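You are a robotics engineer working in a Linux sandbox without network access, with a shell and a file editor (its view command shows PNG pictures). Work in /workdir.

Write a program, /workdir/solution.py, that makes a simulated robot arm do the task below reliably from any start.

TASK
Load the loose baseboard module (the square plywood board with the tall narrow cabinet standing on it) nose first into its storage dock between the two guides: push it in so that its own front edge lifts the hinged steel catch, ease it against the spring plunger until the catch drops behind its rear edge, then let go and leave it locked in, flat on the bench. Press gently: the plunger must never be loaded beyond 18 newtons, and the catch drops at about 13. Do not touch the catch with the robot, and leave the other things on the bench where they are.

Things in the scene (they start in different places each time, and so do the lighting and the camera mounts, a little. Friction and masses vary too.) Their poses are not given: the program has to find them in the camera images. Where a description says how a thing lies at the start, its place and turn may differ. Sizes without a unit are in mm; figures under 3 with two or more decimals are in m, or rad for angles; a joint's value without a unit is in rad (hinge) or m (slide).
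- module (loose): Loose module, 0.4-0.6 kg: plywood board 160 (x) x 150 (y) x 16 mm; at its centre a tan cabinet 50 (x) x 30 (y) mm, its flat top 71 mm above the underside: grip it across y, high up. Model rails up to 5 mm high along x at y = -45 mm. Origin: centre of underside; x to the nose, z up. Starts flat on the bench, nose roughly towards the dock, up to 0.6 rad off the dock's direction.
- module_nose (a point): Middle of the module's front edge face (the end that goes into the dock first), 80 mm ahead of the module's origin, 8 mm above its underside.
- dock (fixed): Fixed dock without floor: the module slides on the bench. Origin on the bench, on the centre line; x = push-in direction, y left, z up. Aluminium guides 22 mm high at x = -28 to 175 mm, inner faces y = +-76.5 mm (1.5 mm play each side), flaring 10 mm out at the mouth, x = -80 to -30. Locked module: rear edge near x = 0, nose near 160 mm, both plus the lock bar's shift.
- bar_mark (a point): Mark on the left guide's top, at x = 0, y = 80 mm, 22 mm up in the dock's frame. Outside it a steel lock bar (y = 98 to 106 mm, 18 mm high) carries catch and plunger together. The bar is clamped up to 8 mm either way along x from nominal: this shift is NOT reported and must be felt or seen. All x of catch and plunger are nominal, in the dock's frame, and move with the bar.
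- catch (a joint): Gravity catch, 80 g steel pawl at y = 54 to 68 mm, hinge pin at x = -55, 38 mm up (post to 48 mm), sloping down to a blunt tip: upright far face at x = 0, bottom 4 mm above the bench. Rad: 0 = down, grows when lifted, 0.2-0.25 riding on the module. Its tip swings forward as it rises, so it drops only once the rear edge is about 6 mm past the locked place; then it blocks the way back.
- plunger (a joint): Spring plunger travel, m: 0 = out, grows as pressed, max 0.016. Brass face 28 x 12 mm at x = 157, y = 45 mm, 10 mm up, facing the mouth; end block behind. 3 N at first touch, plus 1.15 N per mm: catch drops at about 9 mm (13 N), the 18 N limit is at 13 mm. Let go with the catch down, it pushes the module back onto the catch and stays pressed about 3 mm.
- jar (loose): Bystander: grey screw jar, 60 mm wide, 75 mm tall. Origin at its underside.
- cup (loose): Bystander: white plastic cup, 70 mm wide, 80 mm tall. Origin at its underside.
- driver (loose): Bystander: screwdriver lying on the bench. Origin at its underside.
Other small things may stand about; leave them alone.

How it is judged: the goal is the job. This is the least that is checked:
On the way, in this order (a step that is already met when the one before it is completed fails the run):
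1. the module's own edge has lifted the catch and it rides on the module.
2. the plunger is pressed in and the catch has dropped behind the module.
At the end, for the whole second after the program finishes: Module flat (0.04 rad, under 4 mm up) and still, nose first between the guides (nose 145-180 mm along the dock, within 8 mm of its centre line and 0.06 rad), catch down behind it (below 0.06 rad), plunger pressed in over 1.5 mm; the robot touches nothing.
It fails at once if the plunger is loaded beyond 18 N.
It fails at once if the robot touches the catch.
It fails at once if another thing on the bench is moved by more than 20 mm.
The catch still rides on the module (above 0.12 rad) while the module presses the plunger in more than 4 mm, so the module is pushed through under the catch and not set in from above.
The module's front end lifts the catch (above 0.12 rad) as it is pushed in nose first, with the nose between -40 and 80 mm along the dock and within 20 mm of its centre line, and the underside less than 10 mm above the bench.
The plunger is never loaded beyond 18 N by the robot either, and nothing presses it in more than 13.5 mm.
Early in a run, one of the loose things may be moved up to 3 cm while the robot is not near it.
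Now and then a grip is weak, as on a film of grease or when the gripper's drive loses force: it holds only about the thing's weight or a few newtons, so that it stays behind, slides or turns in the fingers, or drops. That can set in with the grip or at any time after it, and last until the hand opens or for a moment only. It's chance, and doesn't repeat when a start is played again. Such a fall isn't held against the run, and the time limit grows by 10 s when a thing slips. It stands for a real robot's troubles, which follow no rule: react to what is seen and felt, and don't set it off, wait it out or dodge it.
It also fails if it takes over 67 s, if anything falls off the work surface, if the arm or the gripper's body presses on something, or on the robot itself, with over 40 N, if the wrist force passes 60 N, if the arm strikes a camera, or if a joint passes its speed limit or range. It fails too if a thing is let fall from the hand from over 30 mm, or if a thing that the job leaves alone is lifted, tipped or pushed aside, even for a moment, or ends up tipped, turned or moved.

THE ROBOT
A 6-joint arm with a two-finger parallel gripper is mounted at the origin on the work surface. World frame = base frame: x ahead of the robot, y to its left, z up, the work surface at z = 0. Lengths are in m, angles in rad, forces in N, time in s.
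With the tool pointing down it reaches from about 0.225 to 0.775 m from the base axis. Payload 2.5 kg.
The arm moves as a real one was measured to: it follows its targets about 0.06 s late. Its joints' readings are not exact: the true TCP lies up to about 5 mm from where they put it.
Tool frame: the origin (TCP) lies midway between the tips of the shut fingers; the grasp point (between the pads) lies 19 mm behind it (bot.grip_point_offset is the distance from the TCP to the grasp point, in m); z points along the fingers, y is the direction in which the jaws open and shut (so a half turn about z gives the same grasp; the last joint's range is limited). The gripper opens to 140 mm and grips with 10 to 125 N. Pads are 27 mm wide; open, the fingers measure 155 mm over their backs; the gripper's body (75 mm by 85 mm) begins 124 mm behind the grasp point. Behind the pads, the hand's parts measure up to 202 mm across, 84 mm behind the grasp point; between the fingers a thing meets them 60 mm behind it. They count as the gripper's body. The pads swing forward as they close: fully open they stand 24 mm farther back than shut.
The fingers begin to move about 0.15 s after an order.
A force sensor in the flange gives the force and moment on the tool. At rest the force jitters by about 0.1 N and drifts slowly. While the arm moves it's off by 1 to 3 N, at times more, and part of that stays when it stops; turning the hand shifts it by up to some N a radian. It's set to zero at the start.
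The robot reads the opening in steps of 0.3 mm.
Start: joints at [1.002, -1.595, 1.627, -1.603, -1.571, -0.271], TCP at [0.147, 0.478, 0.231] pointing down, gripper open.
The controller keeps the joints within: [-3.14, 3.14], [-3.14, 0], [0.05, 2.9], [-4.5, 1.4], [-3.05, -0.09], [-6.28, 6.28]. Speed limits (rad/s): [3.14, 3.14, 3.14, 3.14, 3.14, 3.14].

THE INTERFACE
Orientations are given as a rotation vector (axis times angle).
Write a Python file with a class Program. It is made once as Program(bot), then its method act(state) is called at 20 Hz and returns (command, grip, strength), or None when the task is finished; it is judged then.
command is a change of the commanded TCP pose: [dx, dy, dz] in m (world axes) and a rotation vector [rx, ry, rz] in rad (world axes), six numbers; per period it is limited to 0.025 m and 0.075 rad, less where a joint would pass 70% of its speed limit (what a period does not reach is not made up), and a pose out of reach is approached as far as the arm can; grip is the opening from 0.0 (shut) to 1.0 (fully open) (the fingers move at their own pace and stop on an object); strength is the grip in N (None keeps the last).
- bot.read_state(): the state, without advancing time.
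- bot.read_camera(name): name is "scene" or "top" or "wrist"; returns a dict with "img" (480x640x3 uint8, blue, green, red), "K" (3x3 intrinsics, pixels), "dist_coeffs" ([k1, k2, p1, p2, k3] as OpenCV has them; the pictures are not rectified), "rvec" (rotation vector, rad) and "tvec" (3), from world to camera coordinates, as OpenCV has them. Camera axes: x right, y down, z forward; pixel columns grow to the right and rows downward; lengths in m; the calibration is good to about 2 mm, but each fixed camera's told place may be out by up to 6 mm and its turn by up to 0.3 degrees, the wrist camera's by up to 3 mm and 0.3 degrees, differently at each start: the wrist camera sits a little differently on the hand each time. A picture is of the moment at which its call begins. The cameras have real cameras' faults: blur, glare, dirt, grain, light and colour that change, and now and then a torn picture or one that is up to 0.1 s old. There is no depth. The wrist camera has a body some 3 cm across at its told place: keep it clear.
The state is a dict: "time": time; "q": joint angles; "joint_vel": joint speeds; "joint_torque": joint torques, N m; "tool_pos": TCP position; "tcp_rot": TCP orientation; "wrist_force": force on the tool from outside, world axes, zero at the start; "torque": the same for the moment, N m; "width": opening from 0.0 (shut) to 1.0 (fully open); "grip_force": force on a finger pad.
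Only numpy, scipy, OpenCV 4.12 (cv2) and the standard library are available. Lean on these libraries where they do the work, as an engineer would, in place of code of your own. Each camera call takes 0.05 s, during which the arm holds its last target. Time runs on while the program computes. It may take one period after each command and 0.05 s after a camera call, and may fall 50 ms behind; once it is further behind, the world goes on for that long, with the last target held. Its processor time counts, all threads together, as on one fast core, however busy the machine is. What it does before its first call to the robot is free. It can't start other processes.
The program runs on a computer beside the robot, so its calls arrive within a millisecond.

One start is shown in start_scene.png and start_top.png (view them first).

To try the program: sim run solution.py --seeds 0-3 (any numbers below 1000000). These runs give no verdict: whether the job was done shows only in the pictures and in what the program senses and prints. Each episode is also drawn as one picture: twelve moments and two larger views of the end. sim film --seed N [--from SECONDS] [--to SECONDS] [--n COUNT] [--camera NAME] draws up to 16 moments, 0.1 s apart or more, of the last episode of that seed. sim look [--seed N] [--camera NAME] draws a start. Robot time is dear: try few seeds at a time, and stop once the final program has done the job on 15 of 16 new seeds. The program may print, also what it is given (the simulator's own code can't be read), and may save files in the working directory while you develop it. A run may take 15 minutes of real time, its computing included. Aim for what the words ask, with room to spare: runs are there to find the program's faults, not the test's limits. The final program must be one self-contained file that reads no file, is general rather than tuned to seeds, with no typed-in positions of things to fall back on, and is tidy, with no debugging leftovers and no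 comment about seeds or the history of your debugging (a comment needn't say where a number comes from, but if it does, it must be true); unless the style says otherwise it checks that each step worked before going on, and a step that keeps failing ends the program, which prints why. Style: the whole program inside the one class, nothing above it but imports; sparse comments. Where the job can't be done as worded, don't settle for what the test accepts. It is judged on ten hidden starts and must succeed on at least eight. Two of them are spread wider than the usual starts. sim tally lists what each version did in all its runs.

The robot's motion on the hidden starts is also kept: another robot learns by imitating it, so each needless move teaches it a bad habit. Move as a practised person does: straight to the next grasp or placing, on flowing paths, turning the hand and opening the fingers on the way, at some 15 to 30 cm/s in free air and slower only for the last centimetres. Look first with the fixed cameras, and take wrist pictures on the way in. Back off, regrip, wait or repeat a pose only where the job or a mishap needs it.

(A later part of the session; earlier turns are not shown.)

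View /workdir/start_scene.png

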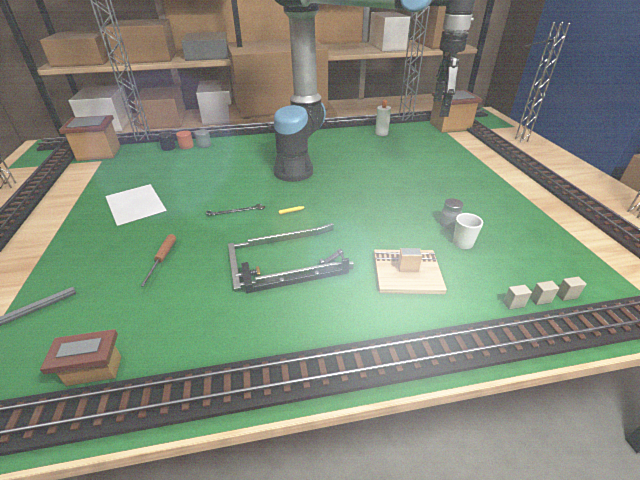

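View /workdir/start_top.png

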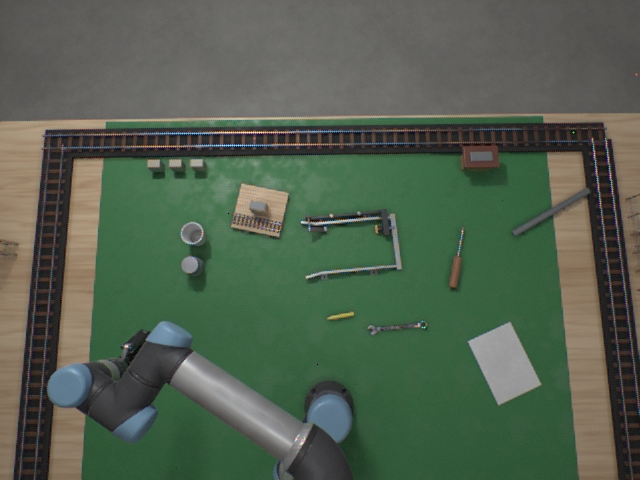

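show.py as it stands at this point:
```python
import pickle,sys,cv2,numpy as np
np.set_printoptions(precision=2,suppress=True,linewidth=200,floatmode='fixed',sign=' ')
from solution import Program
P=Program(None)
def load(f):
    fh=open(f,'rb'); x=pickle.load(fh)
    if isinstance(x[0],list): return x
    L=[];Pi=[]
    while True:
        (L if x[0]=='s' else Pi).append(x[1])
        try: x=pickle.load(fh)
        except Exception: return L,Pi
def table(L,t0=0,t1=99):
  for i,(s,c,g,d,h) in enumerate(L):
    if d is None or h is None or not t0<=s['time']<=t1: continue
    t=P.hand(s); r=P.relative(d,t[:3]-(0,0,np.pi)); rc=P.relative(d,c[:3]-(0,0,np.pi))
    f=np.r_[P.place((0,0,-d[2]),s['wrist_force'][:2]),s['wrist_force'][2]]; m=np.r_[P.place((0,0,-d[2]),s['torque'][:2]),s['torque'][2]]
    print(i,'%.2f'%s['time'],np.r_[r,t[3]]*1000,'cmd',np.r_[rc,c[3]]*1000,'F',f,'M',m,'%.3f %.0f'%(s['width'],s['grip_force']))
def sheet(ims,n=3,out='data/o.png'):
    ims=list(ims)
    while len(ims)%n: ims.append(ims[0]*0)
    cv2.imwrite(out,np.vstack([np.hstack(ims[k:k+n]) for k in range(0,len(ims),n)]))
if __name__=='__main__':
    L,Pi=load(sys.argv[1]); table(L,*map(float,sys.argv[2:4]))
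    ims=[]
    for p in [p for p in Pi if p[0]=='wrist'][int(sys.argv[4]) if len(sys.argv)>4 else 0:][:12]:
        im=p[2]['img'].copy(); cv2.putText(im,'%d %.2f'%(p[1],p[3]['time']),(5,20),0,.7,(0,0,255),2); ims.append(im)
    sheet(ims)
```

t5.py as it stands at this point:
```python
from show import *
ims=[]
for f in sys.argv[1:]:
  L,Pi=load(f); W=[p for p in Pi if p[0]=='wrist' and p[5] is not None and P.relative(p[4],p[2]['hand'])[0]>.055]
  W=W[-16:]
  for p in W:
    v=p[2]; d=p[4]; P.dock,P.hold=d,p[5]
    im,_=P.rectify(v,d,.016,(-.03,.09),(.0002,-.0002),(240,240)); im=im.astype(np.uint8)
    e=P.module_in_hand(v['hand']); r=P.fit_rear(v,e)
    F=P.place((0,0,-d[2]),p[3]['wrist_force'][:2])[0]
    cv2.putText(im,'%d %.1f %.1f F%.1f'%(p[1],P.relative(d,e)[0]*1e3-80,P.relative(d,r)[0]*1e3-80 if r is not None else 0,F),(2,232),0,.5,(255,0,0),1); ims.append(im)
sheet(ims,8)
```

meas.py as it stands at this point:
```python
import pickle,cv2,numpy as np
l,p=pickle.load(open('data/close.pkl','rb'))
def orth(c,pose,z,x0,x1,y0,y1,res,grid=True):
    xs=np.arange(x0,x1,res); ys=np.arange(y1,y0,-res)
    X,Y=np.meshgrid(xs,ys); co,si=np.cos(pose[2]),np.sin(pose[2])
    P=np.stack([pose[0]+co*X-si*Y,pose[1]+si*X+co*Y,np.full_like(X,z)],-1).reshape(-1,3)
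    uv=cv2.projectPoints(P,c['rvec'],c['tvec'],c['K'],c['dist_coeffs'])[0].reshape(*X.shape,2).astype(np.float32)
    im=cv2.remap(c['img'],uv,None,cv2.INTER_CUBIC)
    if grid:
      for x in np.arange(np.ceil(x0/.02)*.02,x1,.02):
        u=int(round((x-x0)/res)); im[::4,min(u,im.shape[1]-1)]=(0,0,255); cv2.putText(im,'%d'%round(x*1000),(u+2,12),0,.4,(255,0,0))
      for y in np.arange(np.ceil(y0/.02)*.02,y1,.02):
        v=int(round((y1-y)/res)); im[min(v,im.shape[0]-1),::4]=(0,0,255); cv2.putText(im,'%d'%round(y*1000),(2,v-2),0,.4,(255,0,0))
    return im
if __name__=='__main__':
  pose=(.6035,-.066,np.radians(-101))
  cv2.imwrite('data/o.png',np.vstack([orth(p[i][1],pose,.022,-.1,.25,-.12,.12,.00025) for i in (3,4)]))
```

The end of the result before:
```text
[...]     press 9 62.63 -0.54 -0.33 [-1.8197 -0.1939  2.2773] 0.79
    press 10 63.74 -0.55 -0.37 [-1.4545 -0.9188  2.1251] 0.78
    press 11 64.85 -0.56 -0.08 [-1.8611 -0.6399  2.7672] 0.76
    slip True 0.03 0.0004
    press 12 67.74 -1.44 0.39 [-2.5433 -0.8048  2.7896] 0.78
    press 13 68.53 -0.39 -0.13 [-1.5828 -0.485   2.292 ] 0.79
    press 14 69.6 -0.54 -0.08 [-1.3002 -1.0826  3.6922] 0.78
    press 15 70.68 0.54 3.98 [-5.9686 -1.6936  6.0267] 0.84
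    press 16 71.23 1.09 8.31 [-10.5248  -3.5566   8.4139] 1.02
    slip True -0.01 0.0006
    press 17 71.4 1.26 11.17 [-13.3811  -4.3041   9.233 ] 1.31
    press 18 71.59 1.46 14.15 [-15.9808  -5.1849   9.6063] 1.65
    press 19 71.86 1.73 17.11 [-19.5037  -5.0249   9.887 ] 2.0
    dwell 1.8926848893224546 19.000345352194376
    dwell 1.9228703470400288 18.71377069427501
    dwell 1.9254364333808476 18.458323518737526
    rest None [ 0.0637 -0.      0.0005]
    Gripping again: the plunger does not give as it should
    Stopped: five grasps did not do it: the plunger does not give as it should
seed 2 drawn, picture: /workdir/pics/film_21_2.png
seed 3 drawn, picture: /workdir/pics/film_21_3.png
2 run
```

```bash
cd /workdir; python3 show.py runs/r_1837361114.pkl 7.4 8.9;  python3 show.py runs/r_1837361094.pkl 9.9 13 | awk 'NR%2'; python3 t5.py runs/r_1837361094.pkl runs/r_1837361114.pkl; cp data/o.png data/o2.png; cat > t7.py <<'E'
from show import *
from meas import orth
L,Pi=load('runs/r_1796586929.pkl'); p=[p for p in Pi if p[0]=='wrist'][-1]
a=orth(p[2],p[4],.012,-.1,.25,-.12,.12,.00025)
L,Pi=load('runs/r_1796583840.pkl'); p=[p for p in Pi if p[0]=='wrist'][-1]
cv2.imwrite('data/o.png',np.vstack([a,orth(p[2],p[4],.012,-.1,.25,-.12,.12,.00025)]))
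E
python3 t7.py
```

View /workdir/data/o.png

View /workdir/data/o2.png

```text
133 7.40 [65.52 -0.02 -0.53 37.03] cmd [68.12  0.25 -0.61 37.35] F [-1.35 -0.91 -4.16] M [-0.29  0.17 -0.05] 0.194 98
134 7.50 [66.95 -0.02 -0.65 37.01] cmd [69.22  0.25 -0.61 37.36] F [-1.74 -0.37 -3.61] M [-0.32  0.31 -0.08] 0.194 98
135 7.55 [67.72 -0.01 -0.52 37.02] cmd [70.32  0.25 -0.61 37.35] F [-1.35 -0.24 -4.25] M [-0.28  0.21 -0.07] 0.194 98
136 7.60 [68.80 -0.00 -0.52 37.03] cmd [71.42  0.25 -0.61 37.38] F [-0.80 -0.39 -3.18] M [-0.28  0.16 -0.07] 0.194 98
137 7.65 [69.91  0.00 -0.52 37.04] cmd [72.52  0.25 -0.61 37.41] F [-0.98 -0.14 -3.30] M [-0.27  0.16 -0.08] 0.194 98
138 7.70 [70.96 -0.01 -0.53 37.04] cmd [73.27  0.25 -0.61 37.57] F [-5.00 -0.51 -0.92] M [-0.44  1.42 -0.02] 0.194 98
139 7.80 [71.57  0.01 -0.15 37.07] cmd [74.02  0.25 -0.61 37.80] F [-8.71 -1.29  0.74] M [-0.81  2.66 -0.01] 0.194 99
140 7.85 [71.76 -0.01  0.19 37.16] cmd [74.77  0.25 -0.61 38.12] F [-12.24  -2.03   2.44] M [-1.14  3.77  0.07] 0.194 99
141 7.90 [71.99 -0.04  0.52 37.32] cmd [75.52  0.25 -0.61 38.50] F [-15.74  -3.09   3.78] M [-1.39  4.94  0.12] 0.194 99
142 7.95 [72.26 -0.07  0.84 37.54] cmd [75.52  0.25 -0.61 38.50] F [-18.82  -3.35   4.17] M [-1.54  5.97  0.21] 0.194 99
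143 8.00 [72.48 -0.10  1.10 37.75] cmd [75.52  0.25 -0.61 38.50] F [-20.61  -3.84   3.83] M [-1.66  6.61  0.27] 0.194 99
144 8.05 [72.53 -0.09  1.19 37.80] cmd [75.52  0.25 -0.61 38.50] F [-20.22  -3.32   3.50] M [-1.52  6.55  0.25] 0.194 99
145 8.10 [72.52 -0.09  1.28 37.80] cmd [71.23  0.25 -0.61 38.50] F [-19.92  -3.30   3.09] M [-1.51  6.43  0.26] 0.194 99
146 8.15 [72.07 -0.07  1.14 37.80] cmd [69.04  0.25 -0.61 38.50] F [-9.45 -0.94 -3.45] M [-0.73  3.34  0.30] 0.194 98
147 8.20 [70.77 -0.12  0.17 37.82] cmd [66.05  0.25 -0.61 38.50] F [-0.50 -1.07 -7.89] M [-0.06  0.27 -0.02] 0.194 98
148 8.25 [68.84 -0.14 -0.35 37.91] cmd [64.56  0.25 -0.61 38.50] F [ 0.38 -0.70 -7.49] M [-0.04 -0.26  0.03] 0.194 98
149 8.30 [66.33 -0.15 -0.49 37.91] cmd [64.05  0.25 -0.61 38.50] F [-0.57 -0.98 -6.02] M [-0.04  0.08 -0.04] 0.194 98
150 8.35 [64.56 -0.15 -0.36 37.91] cmd [64.05  0.25 -0.61 38.50] F [-0.12 -0.07 -6.91] M [-0.04  0.08  0.02] 0.194 98
151 8.40 [63.83 -0.15 -0.35 37.92] cmd [64.05  0.25 -0.61 38.50] F [ 0.81 -0.41 -6.95] M [-0.05  0.00 -0.01] 0.194 98
152 8.45 [63.71 -0.15 -0.40 37.93] cmd [64.05  0.25 -0.61 38.50] F [ 0.70 -0.54 -7.39] M [-0.06 -0.07 -0.00] 0.194 98
153 8.50 [63.75 -0.15 -0.49 37.92] cmd [64.05  0.25 -0.61 38.50] F [ 0.87 -0.64 -7.37] M [-0.04 -0.09  0.01] 0.194 98
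154 8.55 [63.87  0.02 -0.55 38.10] cmd [64.05  0.25 -0.61 38.50] F [ 0.95 -0.12 -1.03] M [ 0.03 -0.03 -0.01] 0.264 0
155 8.60 [64.02  0.22 -0.59 38.39] cmd [64.05  0.25 -0.61 38.50] F [ 0.15 -0.05 -1.16] M [-0.01 -0.04  0.00] 0.352 0
156 8.65 [64.04  0.25 -0.60 38.46] cmd [63.81  0.18 -0.49 37.79] F [ 0.16 -0.09 -1.08] M [-0.01 -0.04 -0.00] 0.436 0
157 8.75 [64.04  0.28 -0.58 38.42] cmd [63.31  0.03 -0.26 36.31] F [ 0.04 -0.19 -1.09] M [-0.02 -0.04 -0.01] 0.450 0
158 8.80 [63.87  0.27 -0.50 37.83] cmd [63.20  0.00 -0.21 36.00] F [ 0.01 -0.55 -0.56] M [-0.01 -0.04 -0.00] 0.450 0
159 8.85 [63.46  0.10 -0.34 36.71] cmd [63.20  0.00 -0.21 36.00] F [-0.07 -0.50 -1.68] M [-0.04 -0.01  0.01] 0.450 0
160 8.90 [63.20 -0.05 -0.22 36.06] cmd [63.20  0.00 -0.21 36.00] F [ 0.02 -0.59 -1.60] M [-0.03 -0.01  0.01] 0.450 0
173 9.94 [87.89 -0.71  4.41 37.20] cmd [90.73 -0.20  3.03 37.72] F [-12.59  -1.85  -1.10] M [-0.79  4.37  0.20] 0.194 98
175 10.09 [88.57 -0.73  4.53 37.25] cmd [91.53 -0.20  3.03 37.81] F [-13.45  -1.24  -0.92] M [-0.83  4.62  0.24] 0.194 98
177 10.24 [89.26 -0.74  4.61 37.32] cmd [92.33 -0.20  3.03 37.86] F [-13.72  -1.57  -1.01] M [-0.87  4.88  0.26] 0.194 98
179 10.39 [89.94 -0.75  4.69 37.37] cmd [93.13 -0.20  3.03 37.94] F [-15.12  -1.92  -0.74] M [-0.91  5.12  0.27] 0.194 98
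181 10.54 [90.62 -0.77  4.77 37.45] cmd [93.53 -0.20  3.03 37.98] F [-15.49  -2.07  -0.52] M [-1.00  5.42  0.26] 0.194 98
183 10.64 [91.00 -0.78  4.77 37.48] cmd [93.53 -0.20  3.03 37.98] F [-15.77  -1.96  -0.27] M [-1.00  5.54  0.29] 0.194 98
185 10.74 [90.87 -0.78  4.80 37.49] cmd [92.59 -0.20  3.03 38.08] F [-15.20  -2.08  -1.23] M [-1.00  5.33  0.32] 0.194 98
187 10.84 [90.37 -0.85  4.73 37.47] cmd [90.89 -0.20  3.03 37.98] F [-12.10  -1.76  -2.74] M [-0.82  4.67  0.40] 0.194 98
189 10.94 [88.96 -0.84  4.58 37.38] cmd [88.89 -0.20  3.03 37.87] F [-10.92  -1.19  -3.18] M [-0.75  4.17  0.35] 0.194 98
191 11.04 [87.22 -0.82  4.41 37.27] cmd [86.89 -0.20  3.03 37.71] F [-9.49 -0.88 -3.21] M [-0.63  3.56  0.32] 0.194 98
193 11.14 [85.50 -0.79  4.21 37.14] cmd [84.91 -0.20  3.03 37.54] F [-8.26 -0.91 -3.69] M [-0.54  2.89  0.29] 0.194 98
195 11.24 [83.83 -0.74  4.04 37.01] cmd [83.65 -0.20  3.03 37.40] F [-6.07 -0.91 -2.92] M [-0.45  2.28  0.26] 0.194 98
197 11.34 [82.80 -0.71  3.85 36.89] cmd [83.11 -0.20  3.03 37.23] F [-2.68 -0.24 -4.04] M [-0.28  1.21  0.18] 0.194 98
199 11.44 [82.60 -0.64  3.50 36.80] cmd [83.11 -0.20  3.03 37.23] F [-1.44 -0.74 -2.92] M [-0.35  0.87  0.08] 0.194 98
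201 11.54 [82.60 -0.63  3.43 36.80] cmd [83.11 -0.20  3.03 37.23] F [-1.90 -0.76 -2.62] M [-0.38  0.93  0.11] 0.194 98
203 11.64 [83.04 -0.24  3.12 37.13] cmd [83.11 -0.20  3.03 37.23] F [-0.22 -0.11 -0.07] M [-0.01 -0.03 -0.00] 0.352 0
205 11.79 [83.08 -0.29  3.04 37.40] cmd [83.11 -0.20  3.03 40.37] F [ 0.14  0.38 -0.16] M [-0.02 -0.02 -0.00] 0.450 0
207 11.89 [83.09 -0.35  3.00 40.32] cmd [83.11 -0.20  3.03 49.28] F [ 0.63  0.20 -1.11] M [-0.03 -0.01  0.00] 0.450 0
209 11.99 [83.06 -0.47  3.00 48.56] cmd [83.11 -0.20  3.03 64.24] F [ 0.24  0.15 -0.01] M [-0.03 -0.02  0.01] 0.450 0
211 12.09 [83.07 -0.41  3.01 63.10] cmd [83.11 -0.20  3.03 81.64] F [-0.48 -1.22 -0.95] M [-0.02 -0.02 -0.00] 0.450 0
213 12.19 [83.14 -0.06  3.03 80.42] cmd [83.11 -0.20  3.03 93.49] F [ 1.10  1.35  1.36] M [-0.00 -0.01 -0.01] 0.450 0
215 12.29 [ 83.16   0.07   3.05  92.83] cmd [83.11 -0.20  3.03 98.52] F [ 0.65  0.91  0.79] M [-0.02 -0.01 -0.00] 0.450 0
217 12.39 [ 83.15   0.04   3.04  98.58] cmd [ 83.11  -0.20   3.03 100.00] F [ 0.23  0.09  0.37] M [-0.01 -0.01 -0.01] 0.450 0
```

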